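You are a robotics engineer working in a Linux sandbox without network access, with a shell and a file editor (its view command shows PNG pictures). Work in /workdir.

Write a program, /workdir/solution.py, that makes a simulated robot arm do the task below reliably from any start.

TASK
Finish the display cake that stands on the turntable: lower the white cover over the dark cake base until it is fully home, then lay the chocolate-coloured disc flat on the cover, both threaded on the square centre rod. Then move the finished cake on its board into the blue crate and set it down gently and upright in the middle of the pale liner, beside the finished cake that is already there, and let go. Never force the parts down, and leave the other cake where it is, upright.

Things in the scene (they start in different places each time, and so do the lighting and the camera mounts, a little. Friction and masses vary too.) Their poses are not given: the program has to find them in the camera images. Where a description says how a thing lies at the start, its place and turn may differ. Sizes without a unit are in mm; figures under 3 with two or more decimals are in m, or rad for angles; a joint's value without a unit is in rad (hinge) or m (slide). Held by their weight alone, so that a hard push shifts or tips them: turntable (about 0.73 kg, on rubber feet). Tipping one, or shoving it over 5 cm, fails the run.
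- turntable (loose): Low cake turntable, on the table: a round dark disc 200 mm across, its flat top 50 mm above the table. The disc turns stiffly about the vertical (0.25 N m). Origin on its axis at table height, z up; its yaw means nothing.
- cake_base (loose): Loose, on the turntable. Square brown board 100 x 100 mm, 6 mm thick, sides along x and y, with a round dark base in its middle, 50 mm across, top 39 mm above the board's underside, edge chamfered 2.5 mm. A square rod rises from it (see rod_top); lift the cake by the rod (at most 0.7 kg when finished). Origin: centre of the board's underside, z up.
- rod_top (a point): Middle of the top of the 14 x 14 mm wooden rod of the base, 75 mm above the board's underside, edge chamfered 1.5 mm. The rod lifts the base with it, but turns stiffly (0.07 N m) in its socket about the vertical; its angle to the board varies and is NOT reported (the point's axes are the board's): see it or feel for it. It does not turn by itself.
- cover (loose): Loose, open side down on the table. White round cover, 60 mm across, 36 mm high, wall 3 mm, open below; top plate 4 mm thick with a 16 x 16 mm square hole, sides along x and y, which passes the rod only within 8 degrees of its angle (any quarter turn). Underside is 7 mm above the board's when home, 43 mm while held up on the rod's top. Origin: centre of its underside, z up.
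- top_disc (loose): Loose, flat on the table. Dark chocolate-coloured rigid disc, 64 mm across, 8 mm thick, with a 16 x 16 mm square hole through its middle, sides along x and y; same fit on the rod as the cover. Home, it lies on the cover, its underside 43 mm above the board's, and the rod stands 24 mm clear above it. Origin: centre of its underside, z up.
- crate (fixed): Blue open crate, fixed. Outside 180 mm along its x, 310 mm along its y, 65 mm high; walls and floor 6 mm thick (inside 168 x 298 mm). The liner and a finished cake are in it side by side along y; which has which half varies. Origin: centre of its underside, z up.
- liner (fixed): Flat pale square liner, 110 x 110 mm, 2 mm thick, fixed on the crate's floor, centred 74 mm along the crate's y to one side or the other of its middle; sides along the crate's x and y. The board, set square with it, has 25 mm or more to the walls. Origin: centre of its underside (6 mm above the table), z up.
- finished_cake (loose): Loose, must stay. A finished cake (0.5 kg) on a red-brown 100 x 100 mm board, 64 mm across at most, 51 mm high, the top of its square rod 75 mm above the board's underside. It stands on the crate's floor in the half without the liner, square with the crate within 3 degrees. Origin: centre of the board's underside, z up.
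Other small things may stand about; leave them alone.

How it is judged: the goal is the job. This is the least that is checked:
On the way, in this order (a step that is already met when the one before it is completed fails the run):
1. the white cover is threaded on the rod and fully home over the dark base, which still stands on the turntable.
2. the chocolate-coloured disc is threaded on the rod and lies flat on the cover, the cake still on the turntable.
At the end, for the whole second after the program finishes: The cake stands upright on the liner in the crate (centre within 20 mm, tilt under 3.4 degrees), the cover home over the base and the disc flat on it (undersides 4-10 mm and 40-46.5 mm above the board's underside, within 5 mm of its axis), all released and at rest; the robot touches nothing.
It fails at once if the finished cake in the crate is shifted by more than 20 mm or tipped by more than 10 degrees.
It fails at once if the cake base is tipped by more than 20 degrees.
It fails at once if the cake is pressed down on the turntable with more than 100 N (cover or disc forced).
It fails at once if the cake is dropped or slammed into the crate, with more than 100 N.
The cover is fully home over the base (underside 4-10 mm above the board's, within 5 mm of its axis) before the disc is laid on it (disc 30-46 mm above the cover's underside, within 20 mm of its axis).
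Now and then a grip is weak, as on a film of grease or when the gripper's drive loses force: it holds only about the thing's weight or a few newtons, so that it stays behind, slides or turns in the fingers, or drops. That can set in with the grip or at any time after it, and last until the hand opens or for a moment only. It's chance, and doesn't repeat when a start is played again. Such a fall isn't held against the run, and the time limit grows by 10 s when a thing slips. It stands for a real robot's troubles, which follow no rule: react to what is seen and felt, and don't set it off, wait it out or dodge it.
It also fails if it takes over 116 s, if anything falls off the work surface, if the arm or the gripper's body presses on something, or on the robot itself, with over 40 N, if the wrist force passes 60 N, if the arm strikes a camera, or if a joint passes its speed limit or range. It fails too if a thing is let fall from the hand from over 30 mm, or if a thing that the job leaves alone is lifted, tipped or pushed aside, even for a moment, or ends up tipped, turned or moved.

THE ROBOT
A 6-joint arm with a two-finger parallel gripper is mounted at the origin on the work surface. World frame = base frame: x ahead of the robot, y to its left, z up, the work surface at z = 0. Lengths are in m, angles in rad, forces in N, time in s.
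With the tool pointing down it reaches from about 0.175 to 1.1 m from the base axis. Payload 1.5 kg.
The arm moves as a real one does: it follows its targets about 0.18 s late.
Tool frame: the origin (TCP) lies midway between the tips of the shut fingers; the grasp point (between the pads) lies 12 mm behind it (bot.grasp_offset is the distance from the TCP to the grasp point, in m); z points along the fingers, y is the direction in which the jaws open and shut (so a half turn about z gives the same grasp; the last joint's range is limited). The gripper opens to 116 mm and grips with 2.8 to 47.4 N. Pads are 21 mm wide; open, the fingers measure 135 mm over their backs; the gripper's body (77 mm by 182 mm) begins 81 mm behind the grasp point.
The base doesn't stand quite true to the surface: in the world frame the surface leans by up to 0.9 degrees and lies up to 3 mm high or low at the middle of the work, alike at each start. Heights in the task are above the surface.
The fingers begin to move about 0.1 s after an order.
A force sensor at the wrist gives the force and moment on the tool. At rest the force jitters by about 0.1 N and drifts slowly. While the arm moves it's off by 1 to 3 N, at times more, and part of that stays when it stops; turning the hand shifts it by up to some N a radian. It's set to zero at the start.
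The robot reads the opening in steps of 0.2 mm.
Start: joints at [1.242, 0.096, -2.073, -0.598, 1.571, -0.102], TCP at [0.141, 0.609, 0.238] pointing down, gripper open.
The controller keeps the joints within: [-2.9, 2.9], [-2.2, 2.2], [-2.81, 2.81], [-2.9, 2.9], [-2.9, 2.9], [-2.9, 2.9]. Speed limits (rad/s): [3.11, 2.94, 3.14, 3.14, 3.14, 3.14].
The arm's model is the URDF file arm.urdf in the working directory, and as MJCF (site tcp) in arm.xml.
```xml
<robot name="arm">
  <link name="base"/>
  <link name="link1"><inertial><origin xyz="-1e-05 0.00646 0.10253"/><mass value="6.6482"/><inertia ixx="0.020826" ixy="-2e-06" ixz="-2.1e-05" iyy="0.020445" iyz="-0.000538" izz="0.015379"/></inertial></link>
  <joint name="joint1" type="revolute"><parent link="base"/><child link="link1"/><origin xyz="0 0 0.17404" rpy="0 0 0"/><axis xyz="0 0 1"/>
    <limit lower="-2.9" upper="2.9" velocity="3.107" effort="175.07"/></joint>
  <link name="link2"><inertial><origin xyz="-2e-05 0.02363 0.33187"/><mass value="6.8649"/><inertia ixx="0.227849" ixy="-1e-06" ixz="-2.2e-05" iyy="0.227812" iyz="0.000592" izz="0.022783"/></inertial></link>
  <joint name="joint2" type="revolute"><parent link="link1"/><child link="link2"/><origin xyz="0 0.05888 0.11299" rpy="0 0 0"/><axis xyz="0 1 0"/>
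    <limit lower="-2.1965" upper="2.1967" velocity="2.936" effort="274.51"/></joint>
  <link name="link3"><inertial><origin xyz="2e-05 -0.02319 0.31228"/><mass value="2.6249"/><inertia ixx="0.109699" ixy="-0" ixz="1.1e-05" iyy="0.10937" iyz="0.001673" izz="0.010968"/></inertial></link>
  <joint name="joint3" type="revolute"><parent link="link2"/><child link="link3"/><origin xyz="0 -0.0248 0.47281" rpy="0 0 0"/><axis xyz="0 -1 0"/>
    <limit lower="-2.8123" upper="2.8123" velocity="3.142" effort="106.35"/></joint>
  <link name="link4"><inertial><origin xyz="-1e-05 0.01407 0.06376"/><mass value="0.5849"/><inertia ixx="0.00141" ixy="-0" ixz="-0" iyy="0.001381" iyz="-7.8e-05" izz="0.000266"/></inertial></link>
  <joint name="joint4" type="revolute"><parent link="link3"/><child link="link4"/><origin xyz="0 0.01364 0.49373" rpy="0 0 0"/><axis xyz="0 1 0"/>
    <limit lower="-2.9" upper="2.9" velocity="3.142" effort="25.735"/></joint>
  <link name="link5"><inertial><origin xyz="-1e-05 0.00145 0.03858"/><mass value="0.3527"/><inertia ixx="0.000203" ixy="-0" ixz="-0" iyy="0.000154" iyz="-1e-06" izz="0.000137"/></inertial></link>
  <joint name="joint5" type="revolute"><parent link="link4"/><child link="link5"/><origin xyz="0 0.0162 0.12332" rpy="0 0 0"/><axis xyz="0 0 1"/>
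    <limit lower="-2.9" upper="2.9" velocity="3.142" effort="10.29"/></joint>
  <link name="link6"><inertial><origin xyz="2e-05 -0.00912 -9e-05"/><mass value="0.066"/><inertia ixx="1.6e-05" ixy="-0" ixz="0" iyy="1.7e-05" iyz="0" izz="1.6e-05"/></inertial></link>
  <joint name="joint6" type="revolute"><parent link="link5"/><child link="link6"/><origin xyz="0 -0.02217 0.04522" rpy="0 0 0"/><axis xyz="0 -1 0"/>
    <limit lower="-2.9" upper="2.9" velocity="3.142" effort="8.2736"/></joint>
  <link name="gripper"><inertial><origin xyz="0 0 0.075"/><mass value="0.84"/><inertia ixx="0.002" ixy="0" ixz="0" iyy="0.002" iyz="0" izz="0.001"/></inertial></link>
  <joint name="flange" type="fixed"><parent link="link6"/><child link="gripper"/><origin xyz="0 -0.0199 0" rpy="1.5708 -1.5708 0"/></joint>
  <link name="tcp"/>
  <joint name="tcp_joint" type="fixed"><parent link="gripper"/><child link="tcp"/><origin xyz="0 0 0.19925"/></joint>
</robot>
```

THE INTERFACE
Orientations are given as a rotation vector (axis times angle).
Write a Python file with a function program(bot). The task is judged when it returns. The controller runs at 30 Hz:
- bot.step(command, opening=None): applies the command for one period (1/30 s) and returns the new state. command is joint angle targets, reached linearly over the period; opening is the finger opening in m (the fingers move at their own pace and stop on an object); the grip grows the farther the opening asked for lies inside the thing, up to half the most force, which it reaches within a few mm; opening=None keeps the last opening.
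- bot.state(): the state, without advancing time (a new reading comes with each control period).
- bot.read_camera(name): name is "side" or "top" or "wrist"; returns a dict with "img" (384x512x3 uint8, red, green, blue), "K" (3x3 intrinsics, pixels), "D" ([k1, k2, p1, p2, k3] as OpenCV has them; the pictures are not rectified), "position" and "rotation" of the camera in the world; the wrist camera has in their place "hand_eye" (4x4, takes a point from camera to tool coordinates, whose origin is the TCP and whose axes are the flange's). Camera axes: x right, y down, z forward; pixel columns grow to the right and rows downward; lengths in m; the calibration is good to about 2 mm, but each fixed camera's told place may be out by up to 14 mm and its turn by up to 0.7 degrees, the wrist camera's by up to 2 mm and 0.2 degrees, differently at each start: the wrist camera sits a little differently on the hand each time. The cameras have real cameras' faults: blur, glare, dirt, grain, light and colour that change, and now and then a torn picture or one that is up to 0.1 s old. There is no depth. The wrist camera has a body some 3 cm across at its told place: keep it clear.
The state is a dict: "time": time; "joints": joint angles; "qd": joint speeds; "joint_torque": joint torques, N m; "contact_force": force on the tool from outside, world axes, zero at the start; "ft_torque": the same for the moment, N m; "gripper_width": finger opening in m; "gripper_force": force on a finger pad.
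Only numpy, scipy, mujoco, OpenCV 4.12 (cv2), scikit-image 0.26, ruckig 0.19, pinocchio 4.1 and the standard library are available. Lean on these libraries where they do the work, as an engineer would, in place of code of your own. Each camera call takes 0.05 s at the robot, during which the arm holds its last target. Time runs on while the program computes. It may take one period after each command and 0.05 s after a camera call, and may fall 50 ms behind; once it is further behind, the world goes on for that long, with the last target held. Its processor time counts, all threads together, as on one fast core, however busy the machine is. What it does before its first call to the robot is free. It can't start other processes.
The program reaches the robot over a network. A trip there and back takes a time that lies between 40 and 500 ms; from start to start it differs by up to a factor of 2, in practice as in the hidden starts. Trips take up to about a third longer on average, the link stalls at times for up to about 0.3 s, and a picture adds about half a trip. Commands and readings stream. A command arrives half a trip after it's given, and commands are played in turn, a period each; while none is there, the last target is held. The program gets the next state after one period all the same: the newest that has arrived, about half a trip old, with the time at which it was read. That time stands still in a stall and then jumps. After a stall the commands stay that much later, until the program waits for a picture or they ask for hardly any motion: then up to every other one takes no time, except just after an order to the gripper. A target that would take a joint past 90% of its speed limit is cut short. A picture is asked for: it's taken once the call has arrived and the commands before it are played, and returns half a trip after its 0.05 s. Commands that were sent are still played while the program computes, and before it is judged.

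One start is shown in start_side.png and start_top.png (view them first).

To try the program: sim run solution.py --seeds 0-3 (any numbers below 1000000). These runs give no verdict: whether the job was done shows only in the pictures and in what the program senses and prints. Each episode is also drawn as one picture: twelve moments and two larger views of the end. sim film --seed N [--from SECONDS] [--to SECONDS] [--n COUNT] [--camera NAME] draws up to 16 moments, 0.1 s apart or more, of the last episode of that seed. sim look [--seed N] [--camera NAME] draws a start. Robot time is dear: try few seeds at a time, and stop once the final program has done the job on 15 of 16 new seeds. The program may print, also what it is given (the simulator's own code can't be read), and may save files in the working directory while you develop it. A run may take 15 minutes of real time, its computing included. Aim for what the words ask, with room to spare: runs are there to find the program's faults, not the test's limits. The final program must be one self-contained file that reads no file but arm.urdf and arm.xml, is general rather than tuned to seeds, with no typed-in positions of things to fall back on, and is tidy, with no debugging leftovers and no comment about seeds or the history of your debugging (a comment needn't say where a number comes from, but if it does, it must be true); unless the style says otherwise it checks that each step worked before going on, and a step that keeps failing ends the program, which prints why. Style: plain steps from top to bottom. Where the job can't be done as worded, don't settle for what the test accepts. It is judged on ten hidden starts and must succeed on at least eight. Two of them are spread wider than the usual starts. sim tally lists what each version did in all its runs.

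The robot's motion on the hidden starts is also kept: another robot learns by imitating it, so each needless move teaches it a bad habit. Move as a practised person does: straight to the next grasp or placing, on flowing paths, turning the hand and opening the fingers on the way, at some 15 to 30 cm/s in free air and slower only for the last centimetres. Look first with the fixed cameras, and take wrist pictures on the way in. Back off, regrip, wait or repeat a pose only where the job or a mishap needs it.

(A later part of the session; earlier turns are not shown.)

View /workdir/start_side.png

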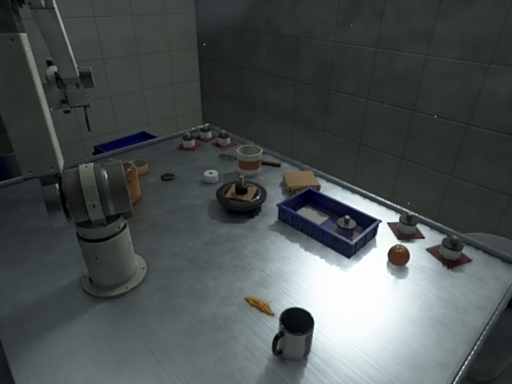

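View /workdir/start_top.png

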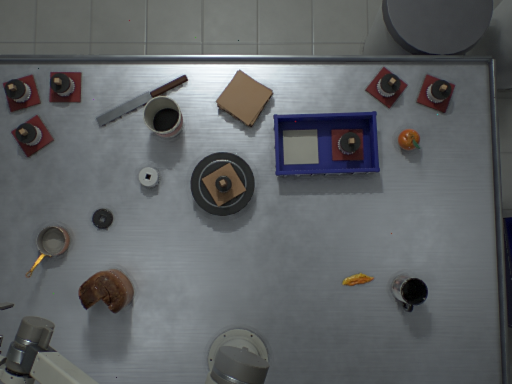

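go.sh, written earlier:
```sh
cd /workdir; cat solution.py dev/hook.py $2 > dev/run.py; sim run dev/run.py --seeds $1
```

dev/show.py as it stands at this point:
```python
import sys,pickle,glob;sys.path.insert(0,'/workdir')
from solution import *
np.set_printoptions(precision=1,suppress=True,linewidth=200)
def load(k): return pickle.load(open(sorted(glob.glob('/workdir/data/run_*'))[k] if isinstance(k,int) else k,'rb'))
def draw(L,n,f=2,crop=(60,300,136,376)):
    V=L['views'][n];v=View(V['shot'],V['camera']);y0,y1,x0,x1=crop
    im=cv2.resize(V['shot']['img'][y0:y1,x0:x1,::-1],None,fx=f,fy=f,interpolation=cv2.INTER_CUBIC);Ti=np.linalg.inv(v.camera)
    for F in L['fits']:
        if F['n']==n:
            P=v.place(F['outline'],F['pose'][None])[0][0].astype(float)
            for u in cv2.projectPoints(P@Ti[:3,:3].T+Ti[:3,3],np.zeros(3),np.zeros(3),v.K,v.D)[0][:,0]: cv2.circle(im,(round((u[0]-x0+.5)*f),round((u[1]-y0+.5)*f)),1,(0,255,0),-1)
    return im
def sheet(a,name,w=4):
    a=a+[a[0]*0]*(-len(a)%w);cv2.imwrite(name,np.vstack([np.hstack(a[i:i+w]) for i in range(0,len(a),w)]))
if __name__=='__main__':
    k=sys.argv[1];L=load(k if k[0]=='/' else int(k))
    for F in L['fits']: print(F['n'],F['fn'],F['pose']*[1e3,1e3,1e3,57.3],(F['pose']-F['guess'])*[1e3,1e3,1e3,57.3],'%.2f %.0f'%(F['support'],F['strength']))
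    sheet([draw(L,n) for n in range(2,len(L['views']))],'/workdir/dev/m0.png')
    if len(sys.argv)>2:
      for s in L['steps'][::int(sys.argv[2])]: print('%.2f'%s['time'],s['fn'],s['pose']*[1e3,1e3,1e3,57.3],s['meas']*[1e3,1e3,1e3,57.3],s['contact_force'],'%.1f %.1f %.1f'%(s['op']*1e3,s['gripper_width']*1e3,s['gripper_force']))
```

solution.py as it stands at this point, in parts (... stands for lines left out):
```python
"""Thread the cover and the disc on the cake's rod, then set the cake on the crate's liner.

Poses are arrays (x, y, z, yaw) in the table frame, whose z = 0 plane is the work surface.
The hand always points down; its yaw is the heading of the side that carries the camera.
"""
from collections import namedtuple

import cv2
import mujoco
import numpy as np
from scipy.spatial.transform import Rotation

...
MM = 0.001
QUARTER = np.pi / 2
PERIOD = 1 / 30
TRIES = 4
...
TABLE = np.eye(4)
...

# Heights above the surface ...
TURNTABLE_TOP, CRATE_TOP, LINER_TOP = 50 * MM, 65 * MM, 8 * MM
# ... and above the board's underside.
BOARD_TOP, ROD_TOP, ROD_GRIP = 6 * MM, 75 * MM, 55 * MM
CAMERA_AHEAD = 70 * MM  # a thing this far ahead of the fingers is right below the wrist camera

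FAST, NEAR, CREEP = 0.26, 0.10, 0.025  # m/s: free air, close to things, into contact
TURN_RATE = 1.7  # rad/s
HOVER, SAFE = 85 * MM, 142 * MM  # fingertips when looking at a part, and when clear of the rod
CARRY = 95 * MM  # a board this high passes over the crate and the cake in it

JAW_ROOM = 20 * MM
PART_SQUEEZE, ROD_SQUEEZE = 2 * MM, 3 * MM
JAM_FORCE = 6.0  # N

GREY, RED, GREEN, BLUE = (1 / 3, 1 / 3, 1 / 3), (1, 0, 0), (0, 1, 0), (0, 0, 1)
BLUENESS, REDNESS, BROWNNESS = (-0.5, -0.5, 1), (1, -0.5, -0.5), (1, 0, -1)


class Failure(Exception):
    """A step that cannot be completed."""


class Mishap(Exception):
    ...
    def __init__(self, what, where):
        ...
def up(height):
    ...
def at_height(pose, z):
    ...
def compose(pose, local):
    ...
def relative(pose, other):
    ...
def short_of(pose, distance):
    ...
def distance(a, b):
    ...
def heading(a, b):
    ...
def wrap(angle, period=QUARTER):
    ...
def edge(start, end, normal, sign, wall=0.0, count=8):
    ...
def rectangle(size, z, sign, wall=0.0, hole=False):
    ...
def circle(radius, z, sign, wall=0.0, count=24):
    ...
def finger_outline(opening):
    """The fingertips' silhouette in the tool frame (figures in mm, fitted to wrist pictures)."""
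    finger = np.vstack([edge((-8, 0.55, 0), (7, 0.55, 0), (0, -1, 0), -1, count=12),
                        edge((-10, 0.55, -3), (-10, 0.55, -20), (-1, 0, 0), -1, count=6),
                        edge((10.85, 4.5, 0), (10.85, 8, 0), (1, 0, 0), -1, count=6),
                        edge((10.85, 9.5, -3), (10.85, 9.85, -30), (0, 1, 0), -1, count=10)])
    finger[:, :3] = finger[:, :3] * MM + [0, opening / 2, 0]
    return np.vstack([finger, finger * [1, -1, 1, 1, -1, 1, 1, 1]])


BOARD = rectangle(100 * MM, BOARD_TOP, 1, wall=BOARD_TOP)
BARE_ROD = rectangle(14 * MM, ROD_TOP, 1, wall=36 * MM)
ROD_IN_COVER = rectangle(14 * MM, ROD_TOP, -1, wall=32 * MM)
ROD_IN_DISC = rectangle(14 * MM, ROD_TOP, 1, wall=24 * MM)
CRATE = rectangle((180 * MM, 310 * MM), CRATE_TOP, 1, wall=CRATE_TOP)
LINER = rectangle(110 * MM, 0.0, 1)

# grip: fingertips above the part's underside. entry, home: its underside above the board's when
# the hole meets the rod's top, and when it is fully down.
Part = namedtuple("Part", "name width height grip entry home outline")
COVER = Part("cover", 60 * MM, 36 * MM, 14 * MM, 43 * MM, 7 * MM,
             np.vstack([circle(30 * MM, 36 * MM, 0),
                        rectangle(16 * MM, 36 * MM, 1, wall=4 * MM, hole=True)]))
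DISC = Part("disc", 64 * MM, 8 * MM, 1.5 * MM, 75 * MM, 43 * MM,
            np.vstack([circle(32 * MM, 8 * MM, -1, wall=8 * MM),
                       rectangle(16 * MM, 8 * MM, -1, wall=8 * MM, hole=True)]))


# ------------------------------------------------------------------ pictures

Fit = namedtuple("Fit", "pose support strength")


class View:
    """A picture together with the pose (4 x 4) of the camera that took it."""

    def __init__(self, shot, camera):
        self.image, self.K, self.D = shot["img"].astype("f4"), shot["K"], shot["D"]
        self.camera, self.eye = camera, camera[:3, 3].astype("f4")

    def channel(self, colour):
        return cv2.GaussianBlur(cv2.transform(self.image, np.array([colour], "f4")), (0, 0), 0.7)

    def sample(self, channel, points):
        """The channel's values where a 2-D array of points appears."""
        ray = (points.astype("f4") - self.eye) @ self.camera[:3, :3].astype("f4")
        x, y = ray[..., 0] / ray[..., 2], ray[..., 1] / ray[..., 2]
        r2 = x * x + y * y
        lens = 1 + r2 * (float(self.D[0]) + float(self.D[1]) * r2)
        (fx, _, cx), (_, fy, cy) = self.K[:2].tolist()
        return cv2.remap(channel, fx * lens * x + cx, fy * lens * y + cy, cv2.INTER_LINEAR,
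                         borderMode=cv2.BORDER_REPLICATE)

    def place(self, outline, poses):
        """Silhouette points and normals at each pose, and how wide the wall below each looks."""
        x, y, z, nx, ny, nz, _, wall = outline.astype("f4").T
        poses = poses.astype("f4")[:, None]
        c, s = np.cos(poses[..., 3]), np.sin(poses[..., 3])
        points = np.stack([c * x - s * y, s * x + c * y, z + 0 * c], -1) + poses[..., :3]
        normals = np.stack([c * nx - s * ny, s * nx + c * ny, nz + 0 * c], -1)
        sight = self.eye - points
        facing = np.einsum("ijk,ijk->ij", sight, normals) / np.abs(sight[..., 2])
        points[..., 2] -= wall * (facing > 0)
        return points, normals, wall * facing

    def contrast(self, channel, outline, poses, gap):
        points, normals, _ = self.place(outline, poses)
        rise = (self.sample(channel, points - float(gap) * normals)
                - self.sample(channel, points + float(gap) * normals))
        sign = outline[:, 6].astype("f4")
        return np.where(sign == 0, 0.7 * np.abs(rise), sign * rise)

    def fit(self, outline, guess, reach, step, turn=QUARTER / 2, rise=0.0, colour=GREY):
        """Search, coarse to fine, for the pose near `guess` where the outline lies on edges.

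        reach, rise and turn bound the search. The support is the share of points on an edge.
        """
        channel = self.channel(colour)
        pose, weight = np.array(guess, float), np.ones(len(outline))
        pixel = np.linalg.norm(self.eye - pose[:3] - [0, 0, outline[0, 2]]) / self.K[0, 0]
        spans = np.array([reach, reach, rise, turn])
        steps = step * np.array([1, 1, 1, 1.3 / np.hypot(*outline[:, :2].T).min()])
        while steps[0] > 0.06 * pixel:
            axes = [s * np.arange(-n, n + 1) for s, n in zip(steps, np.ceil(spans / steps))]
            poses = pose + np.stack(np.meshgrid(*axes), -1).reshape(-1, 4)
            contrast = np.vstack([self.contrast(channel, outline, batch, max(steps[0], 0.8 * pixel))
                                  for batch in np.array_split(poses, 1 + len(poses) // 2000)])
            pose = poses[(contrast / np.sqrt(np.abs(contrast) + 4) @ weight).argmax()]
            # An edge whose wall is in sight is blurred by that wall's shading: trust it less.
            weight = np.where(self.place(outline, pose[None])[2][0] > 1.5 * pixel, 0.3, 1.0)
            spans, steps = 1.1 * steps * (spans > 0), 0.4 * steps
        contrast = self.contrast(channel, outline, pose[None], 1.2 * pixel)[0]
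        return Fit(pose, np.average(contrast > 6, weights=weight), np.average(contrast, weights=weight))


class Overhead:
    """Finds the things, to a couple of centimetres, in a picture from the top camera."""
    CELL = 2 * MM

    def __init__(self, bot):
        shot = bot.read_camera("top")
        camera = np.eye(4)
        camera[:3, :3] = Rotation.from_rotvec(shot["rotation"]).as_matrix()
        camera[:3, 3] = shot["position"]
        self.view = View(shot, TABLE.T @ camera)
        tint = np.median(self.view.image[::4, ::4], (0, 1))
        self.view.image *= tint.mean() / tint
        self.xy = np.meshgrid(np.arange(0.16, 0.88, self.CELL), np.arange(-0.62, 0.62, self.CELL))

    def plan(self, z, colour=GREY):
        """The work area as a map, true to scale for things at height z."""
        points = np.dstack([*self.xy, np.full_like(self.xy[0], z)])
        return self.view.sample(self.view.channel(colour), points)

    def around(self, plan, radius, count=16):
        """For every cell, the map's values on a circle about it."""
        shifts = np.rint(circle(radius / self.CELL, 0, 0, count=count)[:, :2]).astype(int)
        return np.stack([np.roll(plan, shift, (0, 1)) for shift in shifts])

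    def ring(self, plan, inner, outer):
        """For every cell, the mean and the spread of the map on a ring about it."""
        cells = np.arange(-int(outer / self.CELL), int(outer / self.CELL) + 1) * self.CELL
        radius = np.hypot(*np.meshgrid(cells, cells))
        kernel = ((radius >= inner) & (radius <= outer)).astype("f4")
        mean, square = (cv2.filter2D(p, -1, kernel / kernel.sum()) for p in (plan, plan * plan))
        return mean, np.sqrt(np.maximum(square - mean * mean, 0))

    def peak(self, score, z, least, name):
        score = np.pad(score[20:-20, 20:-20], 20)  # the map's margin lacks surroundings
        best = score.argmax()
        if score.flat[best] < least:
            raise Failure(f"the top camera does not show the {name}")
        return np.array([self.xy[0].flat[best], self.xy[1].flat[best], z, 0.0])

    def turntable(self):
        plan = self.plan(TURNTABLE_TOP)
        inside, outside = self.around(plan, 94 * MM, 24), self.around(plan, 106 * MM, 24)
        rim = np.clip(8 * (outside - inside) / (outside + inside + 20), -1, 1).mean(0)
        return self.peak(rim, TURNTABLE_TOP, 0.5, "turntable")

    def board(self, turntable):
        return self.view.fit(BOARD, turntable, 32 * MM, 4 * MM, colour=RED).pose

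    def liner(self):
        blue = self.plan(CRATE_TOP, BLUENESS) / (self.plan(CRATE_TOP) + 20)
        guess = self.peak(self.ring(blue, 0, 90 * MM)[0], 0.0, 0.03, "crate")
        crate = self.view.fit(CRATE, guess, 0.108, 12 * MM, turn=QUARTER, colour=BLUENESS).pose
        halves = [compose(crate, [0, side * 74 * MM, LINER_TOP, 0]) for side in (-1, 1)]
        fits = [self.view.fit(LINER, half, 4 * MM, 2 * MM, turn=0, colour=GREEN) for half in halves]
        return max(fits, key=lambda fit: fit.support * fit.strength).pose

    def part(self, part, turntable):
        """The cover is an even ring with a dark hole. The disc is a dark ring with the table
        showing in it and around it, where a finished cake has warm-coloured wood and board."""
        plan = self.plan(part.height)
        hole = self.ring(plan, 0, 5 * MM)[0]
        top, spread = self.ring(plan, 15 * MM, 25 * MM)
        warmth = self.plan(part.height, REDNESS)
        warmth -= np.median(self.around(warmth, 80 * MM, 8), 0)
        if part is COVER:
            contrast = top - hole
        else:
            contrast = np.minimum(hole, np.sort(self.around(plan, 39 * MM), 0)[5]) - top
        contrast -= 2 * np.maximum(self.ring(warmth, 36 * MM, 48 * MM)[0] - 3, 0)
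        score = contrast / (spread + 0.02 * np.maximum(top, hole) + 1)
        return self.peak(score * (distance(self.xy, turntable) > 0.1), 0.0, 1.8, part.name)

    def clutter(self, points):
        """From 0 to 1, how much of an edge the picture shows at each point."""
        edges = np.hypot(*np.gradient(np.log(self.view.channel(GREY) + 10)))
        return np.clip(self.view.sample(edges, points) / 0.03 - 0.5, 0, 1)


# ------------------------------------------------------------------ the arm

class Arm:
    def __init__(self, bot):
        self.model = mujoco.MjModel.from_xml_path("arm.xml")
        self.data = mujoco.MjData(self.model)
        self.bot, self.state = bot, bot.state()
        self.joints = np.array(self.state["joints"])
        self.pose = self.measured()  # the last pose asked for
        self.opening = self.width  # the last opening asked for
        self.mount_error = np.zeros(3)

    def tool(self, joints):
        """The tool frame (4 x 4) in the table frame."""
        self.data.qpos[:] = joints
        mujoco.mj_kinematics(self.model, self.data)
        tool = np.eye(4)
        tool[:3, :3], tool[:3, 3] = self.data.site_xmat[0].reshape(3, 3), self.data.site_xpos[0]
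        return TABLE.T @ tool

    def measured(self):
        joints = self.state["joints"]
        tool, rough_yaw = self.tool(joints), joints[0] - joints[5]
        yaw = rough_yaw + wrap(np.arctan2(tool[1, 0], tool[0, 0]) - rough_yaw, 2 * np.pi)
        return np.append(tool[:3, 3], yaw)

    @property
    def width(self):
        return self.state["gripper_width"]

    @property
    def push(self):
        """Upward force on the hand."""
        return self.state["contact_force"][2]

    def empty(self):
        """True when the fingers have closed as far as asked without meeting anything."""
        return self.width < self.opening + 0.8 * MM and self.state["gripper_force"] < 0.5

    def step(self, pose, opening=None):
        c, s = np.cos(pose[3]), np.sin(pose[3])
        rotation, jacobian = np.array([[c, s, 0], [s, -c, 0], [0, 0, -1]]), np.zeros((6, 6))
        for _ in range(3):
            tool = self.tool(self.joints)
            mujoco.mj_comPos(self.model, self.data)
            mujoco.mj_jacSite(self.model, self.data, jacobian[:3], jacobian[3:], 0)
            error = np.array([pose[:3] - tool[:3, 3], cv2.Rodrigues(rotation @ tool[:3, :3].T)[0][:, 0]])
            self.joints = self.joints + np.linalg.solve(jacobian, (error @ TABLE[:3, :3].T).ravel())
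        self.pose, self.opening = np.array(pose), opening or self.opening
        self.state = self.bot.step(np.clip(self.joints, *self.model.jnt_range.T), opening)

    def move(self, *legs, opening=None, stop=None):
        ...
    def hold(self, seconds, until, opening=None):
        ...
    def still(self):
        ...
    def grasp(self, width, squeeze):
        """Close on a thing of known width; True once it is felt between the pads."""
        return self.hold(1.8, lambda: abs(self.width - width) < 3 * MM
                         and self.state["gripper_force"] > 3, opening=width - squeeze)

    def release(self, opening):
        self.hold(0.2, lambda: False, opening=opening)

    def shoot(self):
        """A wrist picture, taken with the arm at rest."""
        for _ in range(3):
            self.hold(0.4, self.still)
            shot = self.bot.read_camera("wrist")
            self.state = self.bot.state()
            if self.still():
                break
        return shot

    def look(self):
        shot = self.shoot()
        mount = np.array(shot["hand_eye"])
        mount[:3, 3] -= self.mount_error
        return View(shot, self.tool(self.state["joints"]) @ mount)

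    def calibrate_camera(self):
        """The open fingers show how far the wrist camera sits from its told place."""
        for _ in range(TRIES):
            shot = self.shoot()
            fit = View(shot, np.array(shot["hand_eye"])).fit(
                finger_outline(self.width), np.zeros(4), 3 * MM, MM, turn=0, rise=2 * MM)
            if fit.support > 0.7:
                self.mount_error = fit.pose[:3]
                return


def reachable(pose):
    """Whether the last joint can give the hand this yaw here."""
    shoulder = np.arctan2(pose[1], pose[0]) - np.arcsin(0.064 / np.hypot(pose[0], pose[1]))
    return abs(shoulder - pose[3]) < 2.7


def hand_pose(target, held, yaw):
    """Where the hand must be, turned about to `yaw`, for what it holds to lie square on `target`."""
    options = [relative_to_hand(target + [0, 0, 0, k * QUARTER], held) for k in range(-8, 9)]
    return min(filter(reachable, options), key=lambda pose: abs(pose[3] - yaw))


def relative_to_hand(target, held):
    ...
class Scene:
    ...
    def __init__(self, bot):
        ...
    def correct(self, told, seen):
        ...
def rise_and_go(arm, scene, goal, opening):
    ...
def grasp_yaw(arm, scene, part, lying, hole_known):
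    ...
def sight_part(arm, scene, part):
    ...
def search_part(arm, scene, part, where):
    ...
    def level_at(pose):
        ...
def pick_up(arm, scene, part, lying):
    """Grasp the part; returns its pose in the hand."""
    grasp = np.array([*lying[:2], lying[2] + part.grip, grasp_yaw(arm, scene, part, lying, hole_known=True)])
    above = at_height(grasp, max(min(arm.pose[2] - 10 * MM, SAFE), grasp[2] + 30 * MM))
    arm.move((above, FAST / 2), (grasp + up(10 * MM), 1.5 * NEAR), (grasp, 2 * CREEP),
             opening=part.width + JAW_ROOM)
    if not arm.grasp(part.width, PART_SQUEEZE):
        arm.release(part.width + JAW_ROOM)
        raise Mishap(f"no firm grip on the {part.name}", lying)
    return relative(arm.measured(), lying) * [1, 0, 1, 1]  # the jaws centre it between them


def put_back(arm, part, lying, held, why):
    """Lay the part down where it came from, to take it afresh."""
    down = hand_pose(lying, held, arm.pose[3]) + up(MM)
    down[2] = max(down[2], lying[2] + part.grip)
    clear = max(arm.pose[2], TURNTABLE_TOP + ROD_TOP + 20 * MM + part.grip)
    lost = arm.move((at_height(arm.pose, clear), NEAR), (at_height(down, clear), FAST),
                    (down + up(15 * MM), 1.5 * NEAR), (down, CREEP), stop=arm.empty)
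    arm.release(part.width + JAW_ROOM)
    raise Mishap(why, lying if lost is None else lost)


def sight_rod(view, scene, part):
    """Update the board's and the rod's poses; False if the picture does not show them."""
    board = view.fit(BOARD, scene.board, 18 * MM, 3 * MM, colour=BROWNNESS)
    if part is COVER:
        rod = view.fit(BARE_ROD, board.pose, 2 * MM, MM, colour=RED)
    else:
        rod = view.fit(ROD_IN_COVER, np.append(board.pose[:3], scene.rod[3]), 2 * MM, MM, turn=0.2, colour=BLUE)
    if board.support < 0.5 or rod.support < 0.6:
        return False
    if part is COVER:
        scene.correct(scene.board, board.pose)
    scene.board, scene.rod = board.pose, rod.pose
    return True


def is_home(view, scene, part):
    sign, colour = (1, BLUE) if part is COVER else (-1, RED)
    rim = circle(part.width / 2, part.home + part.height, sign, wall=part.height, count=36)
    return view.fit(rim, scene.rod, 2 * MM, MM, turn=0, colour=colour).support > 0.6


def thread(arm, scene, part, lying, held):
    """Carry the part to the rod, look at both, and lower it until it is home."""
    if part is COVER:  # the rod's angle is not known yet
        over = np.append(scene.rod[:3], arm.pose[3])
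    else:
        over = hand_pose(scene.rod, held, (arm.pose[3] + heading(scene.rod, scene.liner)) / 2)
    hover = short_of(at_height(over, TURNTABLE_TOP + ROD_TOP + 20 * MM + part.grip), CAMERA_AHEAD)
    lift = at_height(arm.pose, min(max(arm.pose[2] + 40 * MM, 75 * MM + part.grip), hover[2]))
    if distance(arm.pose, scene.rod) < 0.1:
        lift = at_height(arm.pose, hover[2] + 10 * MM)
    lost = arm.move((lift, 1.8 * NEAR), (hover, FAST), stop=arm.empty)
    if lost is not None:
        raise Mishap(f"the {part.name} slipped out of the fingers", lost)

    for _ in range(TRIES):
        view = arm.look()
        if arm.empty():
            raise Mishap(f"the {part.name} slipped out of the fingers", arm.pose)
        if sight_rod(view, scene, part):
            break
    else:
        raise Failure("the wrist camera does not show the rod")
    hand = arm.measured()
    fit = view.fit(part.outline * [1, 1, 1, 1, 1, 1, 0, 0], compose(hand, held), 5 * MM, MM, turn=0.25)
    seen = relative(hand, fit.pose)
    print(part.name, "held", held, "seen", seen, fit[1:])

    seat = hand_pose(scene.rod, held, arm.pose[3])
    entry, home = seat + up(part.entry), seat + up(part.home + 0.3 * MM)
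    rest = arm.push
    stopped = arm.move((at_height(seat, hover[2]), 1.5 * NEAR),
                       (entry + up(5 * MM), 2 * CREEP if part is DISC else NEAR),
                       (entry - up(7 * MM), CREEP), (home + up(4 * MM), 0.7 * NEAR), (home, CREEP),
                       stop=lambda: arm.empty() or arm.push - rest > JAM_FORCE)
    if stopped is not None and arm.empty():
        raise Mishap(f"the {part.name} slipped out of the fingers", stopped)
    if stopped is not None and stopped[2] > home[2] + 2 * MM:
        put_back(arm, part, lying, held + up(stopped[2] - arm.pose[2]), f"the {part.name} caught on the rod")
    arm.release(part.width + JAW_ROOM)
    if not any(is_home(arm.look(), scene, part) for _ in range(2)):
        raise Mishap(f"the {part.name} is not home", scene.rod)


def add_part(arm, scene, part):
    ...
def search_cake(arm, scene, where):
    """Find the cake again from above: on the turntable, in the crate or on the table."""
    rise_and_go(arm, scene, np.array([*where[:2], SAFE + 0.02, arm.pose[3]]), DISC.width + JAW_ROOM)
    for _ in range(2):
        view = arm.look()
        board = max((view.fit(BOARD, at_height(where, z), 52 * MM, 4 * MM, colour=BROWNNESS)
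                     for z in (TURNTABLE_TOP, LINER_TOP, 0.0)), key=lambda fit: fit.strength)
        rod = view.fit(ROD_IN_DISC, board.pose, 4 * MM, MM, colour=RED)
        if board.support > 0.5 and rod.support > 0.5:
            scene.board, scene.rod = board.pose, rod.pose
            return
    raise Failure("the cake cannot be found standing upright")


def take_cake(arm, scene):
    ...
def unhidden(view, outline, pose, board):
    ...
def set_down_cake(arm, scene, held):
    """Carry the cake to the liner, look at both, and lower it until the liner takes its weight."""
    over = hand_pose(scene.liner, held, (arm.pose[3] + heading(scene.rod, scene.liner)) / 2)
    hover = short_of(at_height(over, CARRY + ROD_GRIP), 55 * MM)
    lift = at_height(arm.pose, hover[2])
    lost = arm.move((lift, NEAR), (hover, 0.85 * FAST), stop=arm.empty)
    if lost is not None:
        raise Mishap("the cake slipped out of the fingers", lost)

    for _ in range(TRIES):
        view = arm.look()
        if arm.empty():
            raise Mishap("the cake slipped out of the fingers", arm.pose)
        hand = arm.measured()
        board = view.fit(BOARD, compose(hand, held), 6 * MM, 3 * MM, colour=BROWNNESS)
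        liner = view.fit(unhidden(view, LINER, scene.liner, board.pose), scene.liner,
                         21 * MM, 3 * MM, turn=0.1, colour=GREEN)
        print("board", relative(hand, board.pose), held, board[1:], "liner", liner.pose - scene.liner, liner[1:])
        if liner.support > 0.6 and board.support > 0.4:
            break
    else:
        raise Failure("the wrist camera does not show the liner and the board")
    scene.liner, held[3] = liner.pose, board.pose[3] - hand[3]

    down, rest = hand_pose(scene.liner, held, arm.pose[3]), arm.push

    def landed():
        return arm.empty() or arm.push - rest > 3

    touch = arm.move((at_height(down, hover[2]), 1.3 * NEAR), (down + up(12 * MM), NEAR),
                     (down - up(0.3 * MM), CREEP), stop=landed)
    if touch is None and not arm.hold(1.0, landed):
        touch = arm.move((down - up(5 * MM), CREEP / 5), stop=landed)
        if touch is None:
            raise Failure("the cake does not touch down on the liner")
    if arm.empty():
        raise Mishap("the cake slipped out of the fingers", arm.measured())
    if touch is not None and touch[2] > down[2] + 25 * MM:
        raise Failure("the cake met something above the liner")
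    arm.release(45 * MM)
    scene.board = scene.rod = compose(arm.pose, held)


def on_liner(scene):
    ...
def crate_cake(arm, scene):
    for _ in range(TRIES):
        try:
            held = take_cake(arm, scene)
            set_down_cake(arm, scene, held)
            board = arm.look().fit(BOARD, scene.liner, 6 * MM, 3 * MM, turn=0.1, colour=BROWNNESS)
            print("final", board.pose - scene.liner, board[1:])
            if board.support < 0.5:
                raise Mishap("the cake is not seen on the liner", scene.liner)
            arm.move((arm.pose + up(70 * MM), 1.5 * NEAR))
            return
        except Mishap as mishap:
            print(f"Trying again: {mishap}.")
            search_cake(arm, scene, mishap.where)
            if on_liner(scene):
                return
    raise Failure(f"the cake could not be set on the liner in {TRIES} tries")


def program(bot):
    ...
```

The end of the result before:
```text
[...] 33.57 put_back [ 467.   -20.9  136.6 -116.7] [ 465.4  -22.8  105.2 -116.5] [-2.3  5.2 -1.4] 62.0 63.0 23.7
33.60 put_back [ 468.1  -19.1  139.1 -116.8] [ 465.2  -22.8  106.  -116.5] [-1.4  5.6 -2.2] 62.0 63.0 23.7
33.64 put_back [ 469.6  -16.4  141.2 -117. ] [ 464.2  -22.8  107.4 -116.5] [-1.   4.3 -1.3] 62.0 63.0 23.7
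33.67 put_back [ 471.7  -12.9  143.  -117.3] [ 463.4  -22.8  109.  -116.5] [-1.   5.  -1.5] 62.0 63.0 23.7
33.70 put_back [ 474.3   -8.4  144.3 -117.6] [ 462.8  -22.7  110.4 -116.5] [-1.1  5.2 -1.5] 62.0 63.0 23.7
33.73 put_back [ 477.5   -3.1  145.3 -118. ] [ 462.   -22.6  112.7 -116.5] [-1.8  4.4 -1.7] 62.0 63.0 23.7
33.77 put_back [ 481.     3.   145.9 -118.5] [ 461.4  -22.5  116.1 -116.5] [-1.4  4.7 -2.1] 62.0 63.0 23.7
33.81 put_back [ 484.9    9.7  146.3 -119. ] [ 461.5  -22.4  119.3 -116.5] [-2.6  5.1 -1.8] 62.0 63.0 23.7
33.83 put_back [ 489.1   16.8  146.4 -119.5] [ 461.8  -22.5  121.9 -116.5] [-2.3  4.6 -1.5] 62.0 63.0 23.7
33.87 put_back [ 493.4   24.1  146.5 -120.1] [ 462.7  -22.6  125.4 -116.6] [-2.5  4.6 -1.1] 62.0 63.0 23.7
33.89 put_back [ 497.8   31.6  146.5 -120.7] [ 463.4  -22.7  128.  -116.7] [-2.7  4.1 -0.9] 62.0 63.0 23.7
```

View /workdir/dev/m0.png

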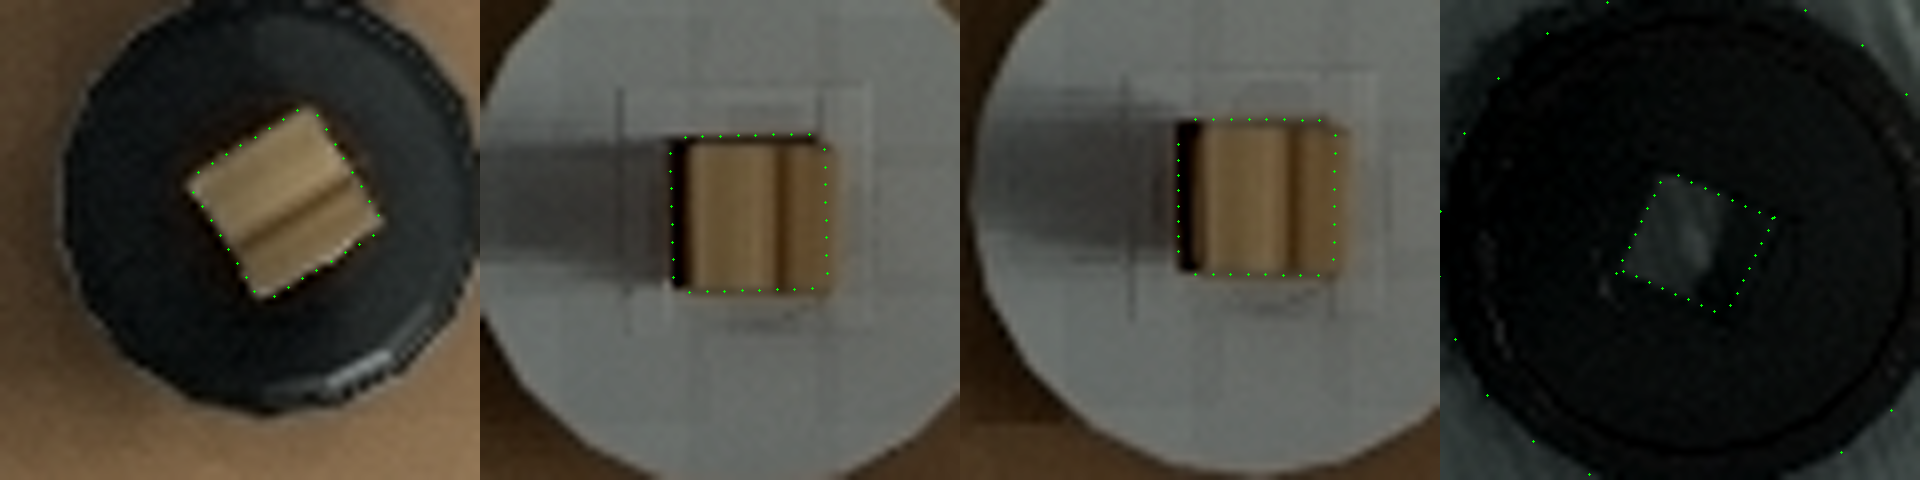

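```bash
cd /workdir; python - <<'E'
s=open('solution.py').read()
def rep(a,b,n=1):
    global s
    assert s.count(a)>=1,a
    s=s.replace(a,b)
def between(a,b,new):
    global s
    i=s.index(a);j=s.index(b,i);s=s[:i]+new+s[j:]
rep("ROD_IN_COVER = rectangle(14 * MM, ROD_TOP, -1, wall=32 * MM)\n","")
rep("BLUENESS, REDNESS, BROWNNESS = (-0.5, -0.5, 1), (1, -0.5, -0.5), (1, 0, -1)","BLUENESS, REDNESS = (-0.5, -0.5, 1), (1, -0.5, -0.5)\nBROWN_ON_GREY, BROWN_ON_BLUE = (1, 0, -1), (2, -2, 0)")
rep("0.26, 0.10, 0.025","0.26, 0.10, 0.03")
rep('''self.state["gripper_force"] < 0.5''','''self.state["gripper_force"] < 0.05''')
between("def sight_rod(","def is_home(",'''def sight_rod(view, scene, part):
    """Update the board's and the rod's poses; False if the picture does not show them."""
    board = view.fit(BOARD, scene.board, 18 * MM, 3 * MM, colour=BROWN_ON_GREY)
    if board.support < 0.5:
        return False
    if part is COVER:
        rod = view.fit(BARE_ROD, board.pose, MM, MM, colour=RED)
        if rod.support < 0.6:
            return False
        scene.correct(scene.board, board.pose)
        scene.rod = rod.pose
    else:  # the cover's hole blurs the rod's outline, but the rod goes with the board
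        scene.rod = scene.rod + board.pose - scene.board
        scene.rod[:2] = board.pose[:2]
    scene.board = board.pose
    return True


''')
between("    hand = arm.measured()\n    fit = view.fit(part.outline * [","    arm.release(part.width + JAW_ROOM)\n    if not any",'''    if shifted(view, part, compose(arm.measured(), held)):
        put_back(arm, part, lying, held, f"the {part.name} shifted in the fingers")

    seat = hand_pose(scene.rod, held, arm.pose[3])
    entry, home = seat + up(part.entry), seat + up(part.home + 0.3 * MM)
    rest = arm.push()
    # With the grip eased, a part that catches slides in the fingers instead of being forced.
    stopped = arm.move((at_height(seat, hover[2]), 1.5 * NEAR),
                       (entry + up(6 * MM), 0.05 if part is DISC else NEAR), (home, CREEP),
                       opening=arm.width - 0.1 * MM,
                       stop=lambda: arm.empty() or arm.push() - rest > JAM_FORCE)
    if stopped is not None and stopped[2] > entry[2] - 10 * MM:
        if arm.empty():
            raise Mishap(f"the {part.name} slipped out of the fingers", stopped)
        slid = stopped[2] - arm.pose[2]
        put_back(arm, part, lying, held + up(slid), f"the {part.name} caught on the rod")
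''')
rep("def thread(arm,",'''def shifted(view, part, expected):
    """True if the part in the hand is clearly seen away from where it was grasped."""
    outline = part.outline * [1, 1, 1, 1, 1, 1, 0, 0]  # any background may show beside it
    near = view.fit(outline, expected, MM, MM, turn=0.05)
    wide = view.fit(outline, expected, 14 * MM, 2 * MM)
    moved = distance(wide.pose, expected) > 3.5 * MM or abs(wide.pose[3] - expected[3]) > 0.15
    return moved and wide.support > max(0.6, near.support + 0.15)


def thread(arm,''')
between("    @property\n    def push","    def empty",'''    def push(self):
        """Upward force on the hand that has lasted for the last few readings."""
        return min(self.forces)

''')
rep("        self.mount_error = np.zeros(3)\n","        self.forces = deque([0.0], maxlen=4)\n        self.mount_error = np.zeros(3)\n")
rep("jnt_range.T), opening)\n","jnt_range.T), opening)\n        self.forces.append(self.state[\"contact_force\"][2])\n")
rep("import namedtuple","import deque, namedtuple")
rep("arm.pose[3]), arm.push\n","arm.pose[3]), arm.push()\n")
rep("arm.push - rest > 3","arm.push() - rest > 2.5")
rep("(down - up(0.3 * MM), CREEP), stop=landed)","(down - up(2 * MM), CREEP), stop=landed)")
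rep("down - up(5 * MM), CREEP / 5","down - up(6 * MM), CREEP / 5")
rep("down[2] = max(down[2], lying[2] + part.grip)","down[2] = max(down[2], lying[2] + DISC.grip)")
rep("(down, CREEP), stop=arm.empty)","(down, CREEP),\n                    opening=part.width - PART_SQUEEZE, stop=arm.empty)")
rep("52 * MM, 4 * MM, colour=BROWNNESS","52 * MM, 4 * MM, colour=BROWN_ON_BLUE")
rep("colour=BROWNNESS","colour=BROWN_ON_BLUE")
between("    def shoot(","def reachable",'''    def look(self):
        """A wrist picture, taken with the arm at rest."""
        for _ in range(3):
            self.hold(0.4, self.still)
            shot = self.bot.read_camera("wrist")
            self.state = self.bot.state()
            if self.still():
                break
        mount = np.array(shot["hand_eye"])
        mount[:3, 3] -= self.mount_error
        return View(shot, self.tool(self.state["joints"]) @ mount)

    def calibrate_camera(self):
        """The open fingers show how far the wrist camera sits from its told place."""
        for _ in range(TRIES):
            shot = self.bot.read_camera("wrist")
            fit = View(shot, np.array(shot["hand_eye"])).fit(
                finger_outline(self.width), np.zeros(4), 3 * MM, MM, turn=0, rise=2 * MM)
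            if fit.support > 0.7:
                self.mount_error = fit.pose[:3]
                return
        print("The fingers are not seen clearly; using the wrist camera's told place.")


''')
s=''.join(l for l in s.splitlines(True) if not l.strip().startswith(('print("board"','print("final"')))
open('solution.py','w').write(s)
E
cat > dev/summ.py <<'E'
import sys;sys.path.insert(0,'/workdir/dev')
from show import *
n=int(sys.argv[1]);a=[]
for k in range(-n,0):
    L=load(k);S=L['steps'];print('---',k,'T %.1f'%S[-1]['time'],'views',len(L['views']))
    print(' | '.join('%s%s %.2f/%.0f'%(F['fn'][:10],(F['pose']-F['guess'])*[1e3,1e3,1e3,57.3],F['support'],F['strength']) for F in L['fits'] if F['n']>0))
    out=[];prev=None
    for s in S:
        if s['fn']=='thread' and s['pose'][2]<.135 and s['op']<.066 and s['op'] not in(.058,.062):
            if prev!=s['op']: out.append([]);prev=s['op']
            out[-1].append([*s['contact_force'],s['gripper_force']])
    print('thread force range',*[(np.ptp(o,axis=0)[:3],round(o[-1][3],1)) for o in out])
    a+=[draw(L,i,1,(40,320,126,386)) for i in range(len(L['views']))[-8:]]
sheet(a,'/workdir/dev/m0.png',8)
E
bash dev/go.sh 2-5; python dev/summ.py 4
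```

View /workdir/dev/m0.png

```text
seed 2: ran (34.54 s, 0.42 s of it while the program computed)
  peaks (forces smoothed over 0.04 s; joint_speed as a share of its limit): {'wrist_N': 6.77, 'joint_speed': 0.46}
  printed:
    The finished cake stands on the liner.
    /workdir/data/run_1799222025073.pkl
seed 3: ran (33.98 s, 0.41 s of it while the program computed)
  peaks (forces smoothed over 0.04 s; joint_speed as a share of its limit): {'wrist_N': 7.5, 'joint_speed': 0.5}
  printed:
    The finished cake stands on the liner.
    /workdir/data/run_1799222024662.pkl
seed 4: ran (32.2 s, 0.44 s of it while the program computed)
  peaks (forces smoothed over 0.04 s; joint_speed as a share of its limit): {'wrist_N': 6.3, 'joint_speed': 0.54}
  printed:
    The finished cake stands on the liner.
    /workdir/data/run_1799222021326.pkl
seed 5: ran (32.68 s, 0.3 s of it while the program computed)
  peaks (forces smoothed over 0.04 s; joint_speed as a share of its limit): {'wrist_N': 7.73, 'joint_speed': 0.41}
  printed:
    The finished cake stands on the liner.
    /workdir/data/run_1799222022578.pkl
seed 2 drawn, picture: /workdir/pics/film_10_2.png
seed 3 drawn, picture: /workdir/pics/film_10_3.png
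seed 4 drawn, picture: /workdir/pics/film_10_4.png
seed 5 drawn, picture: /workdir/pics/film_10_5.png
4 run
--- -4 T 30.7 views 10
calibrate_[0.7 0.2 1.9 0. ] 1.00/99 | sight_part[ 6.6 -0.8  0.  -3. ] 0.93/79 | sight_rod[ 1.4 -3.9  0.   0.7] 1.00/28 | sight_rod[ 0.   0.1  0.  34.1] 1.00/72 | shifted[ 0.1 -0.8  0.  -1.9] 0.75/13 | shifted[ 0.8 -1.5  0.   7.9] 0.75/12 | is_home[ 0.1 -1.1  0.   0. ] 0.93/21 | sight_part[-2.8  4.3  0.  18.5] 0.99/39 | sight_rod[-0.8 -0.4  0.   0.3] 1.00/35 | shifted[-1.5 -0.8  0.   3.7] 0.79/28 | shifted[-1.5 -0.8  0.   3.3] 0.80/27 | is_home[-0.3 -0.6  0.   0. ] 0.74/39 | set_down_c[0.  0.4 0.  0.6] 0.75/13 | set_down_c[ 4.6 -1.4  0.   0.8] 1.00/52 | crate_cake[ 0.  -0.3  0.   0. ] 0.81/21
thread force range (array([1.8, 2.5, 9.4]), 23.7) (array([1.4, 2.7, 1.9]), 12.4) (array([1.8, 2.9, 1.7]), 15.5)
--- -3 T 31.1 views 10
calibrate_[1.8 0.7 1.3 0. ] 1.00/34 | sight_part[-3.1  2.1  0.   0. ] 0.93/59 | sight_rod[ 1.  -1.5  0.   1.1] 1.00/28 | sight_rod[  0.1  -0.1   0.  -41.3] 1.00/43 | shifted[ 0.1 -0.2  0.  -1.8] 0.91/26 | shifted[ 0.  -0.2  0.  -2. ] 0.91/26 | is_home[ 0.1 -0.6  0.   0. ] 0.96/58 | sight_part[ 0.3  4.1  0.  18.5] 0.88/62 | sight_rod[ 0.7 -0.6  0.  -0.3] 0.94/31 | shifted[ 0.7 -0.3  0.  -1.5] 0.98/65 | shifted[ 0.7 -0.3  0.  -1.8] 0.98/65 | is_home[ 0.2 -0.2  0.   0. ] 1.00/57 | set_down_c[-0.2 -0.6  0.  -0.9] 0.84/38 | set_down_c[ 4.4 -1.7  0.   0.5] 1.00/98 | crate_cake[ 0.5 -1.2  0.   0.7] 0.84/30
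thread force range (array([2.4, 1.3, 8.5]), 23.7) (array([1.6, 1.7, 1.8]), 14.5) (array([ 5.2,  2.3, 12.3]), 15.6)
--- -2 T 32.4 views 10
calibrate_[ 0.4  0.2 -0.4  0. ] 1.00/42 | sight_part[-0.4 12.5  0.  41.1] 0.98/91 | sight_rod[ 0.  -2.5  0.   0.3] 1.00/37 | sight_rod[-0.1  0.2  0.  20.1] 1.00/75 | shifted[0.2 0.2 0.  0.6] 0.45/34 | shifted[0.2 0.2 0.  0.5] 0.46/34 | is_home[ 0.3 -0.6  0.   0. ] 0.96/61 | sight_part[  2.5   2.9   0.  -13.5] 0.90/56 | sight_rod[ 1.2 -0.2  0.   0.1] 1.00/25 | shifted[ 0.2 -0.1  0.  -6.1] 0.91/36 | shifted[ 0.2 -0.1  0.  -6.2] 0.91/36 | is_home[0.1 0.5 0.  0. ] 0.87/38 | set_down_c[-0.5  0.8  0.  -0.5] 0.75/19 | set_down_c[ 0.7  4.5  0.  -0.3] 1.00/81 | crate_cake[-0.2  0.5  0.   0.8] 0.75/16
thread force range (array([1.6, 0.9, 9.1]), 23.7) (array([2.5, 2.1, 1.3]), 11.4) (array([2. , 2.6, 1.5]), 15.3)
--- -1 T 33.0 views 10
calibrate_[-1.3  0.6  0.9  0. ] 0.87/30 | sight_part[-12.5  -5.8   0.  -61.7] 1.00/69 | sight_rod[ 0.6  1.2  0.  -0.1] 1.00/40 | sight_rod[  0.4   0.2   0.  -20.1] 1.00/69 | shifted[ 0.3  0.6  0.  -1.5] 0.55/29 | shifted[  0.5   0.9   0.  -84.2] 0.59/25 | is_home[ 0.1 -0.1  0.   0. ] 0.93/63 | sight_part[ -0.7  -1.1   0.  -38.8] 0.84/44 | sight_rod[0.4 0.  0.  0.1] 1.00/40 | shifted[ 0.2  0.1  0.  -0.9] 0.93/21 | shifted[-0.1 -1.1  0.  16. ] 0.73/24 | is_home[0.2 0.4 0.  0. ] 0.97/48 | set_down_c[-1.1 -0.6  0.   1. ] 0.78/30 | set_down_c[2.8 1.4 0.  0.2] 1.00/93 | crate_cake[-0.2 -1.1  0.  -0.6] 0.78/27
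thread force range (array([2.5, 1.8, 8.3]), 23.7) (array([1.1, 1.5, 1.9]), 9.5) (array([1.3, 2.1, 1. ]), 14.4)
```

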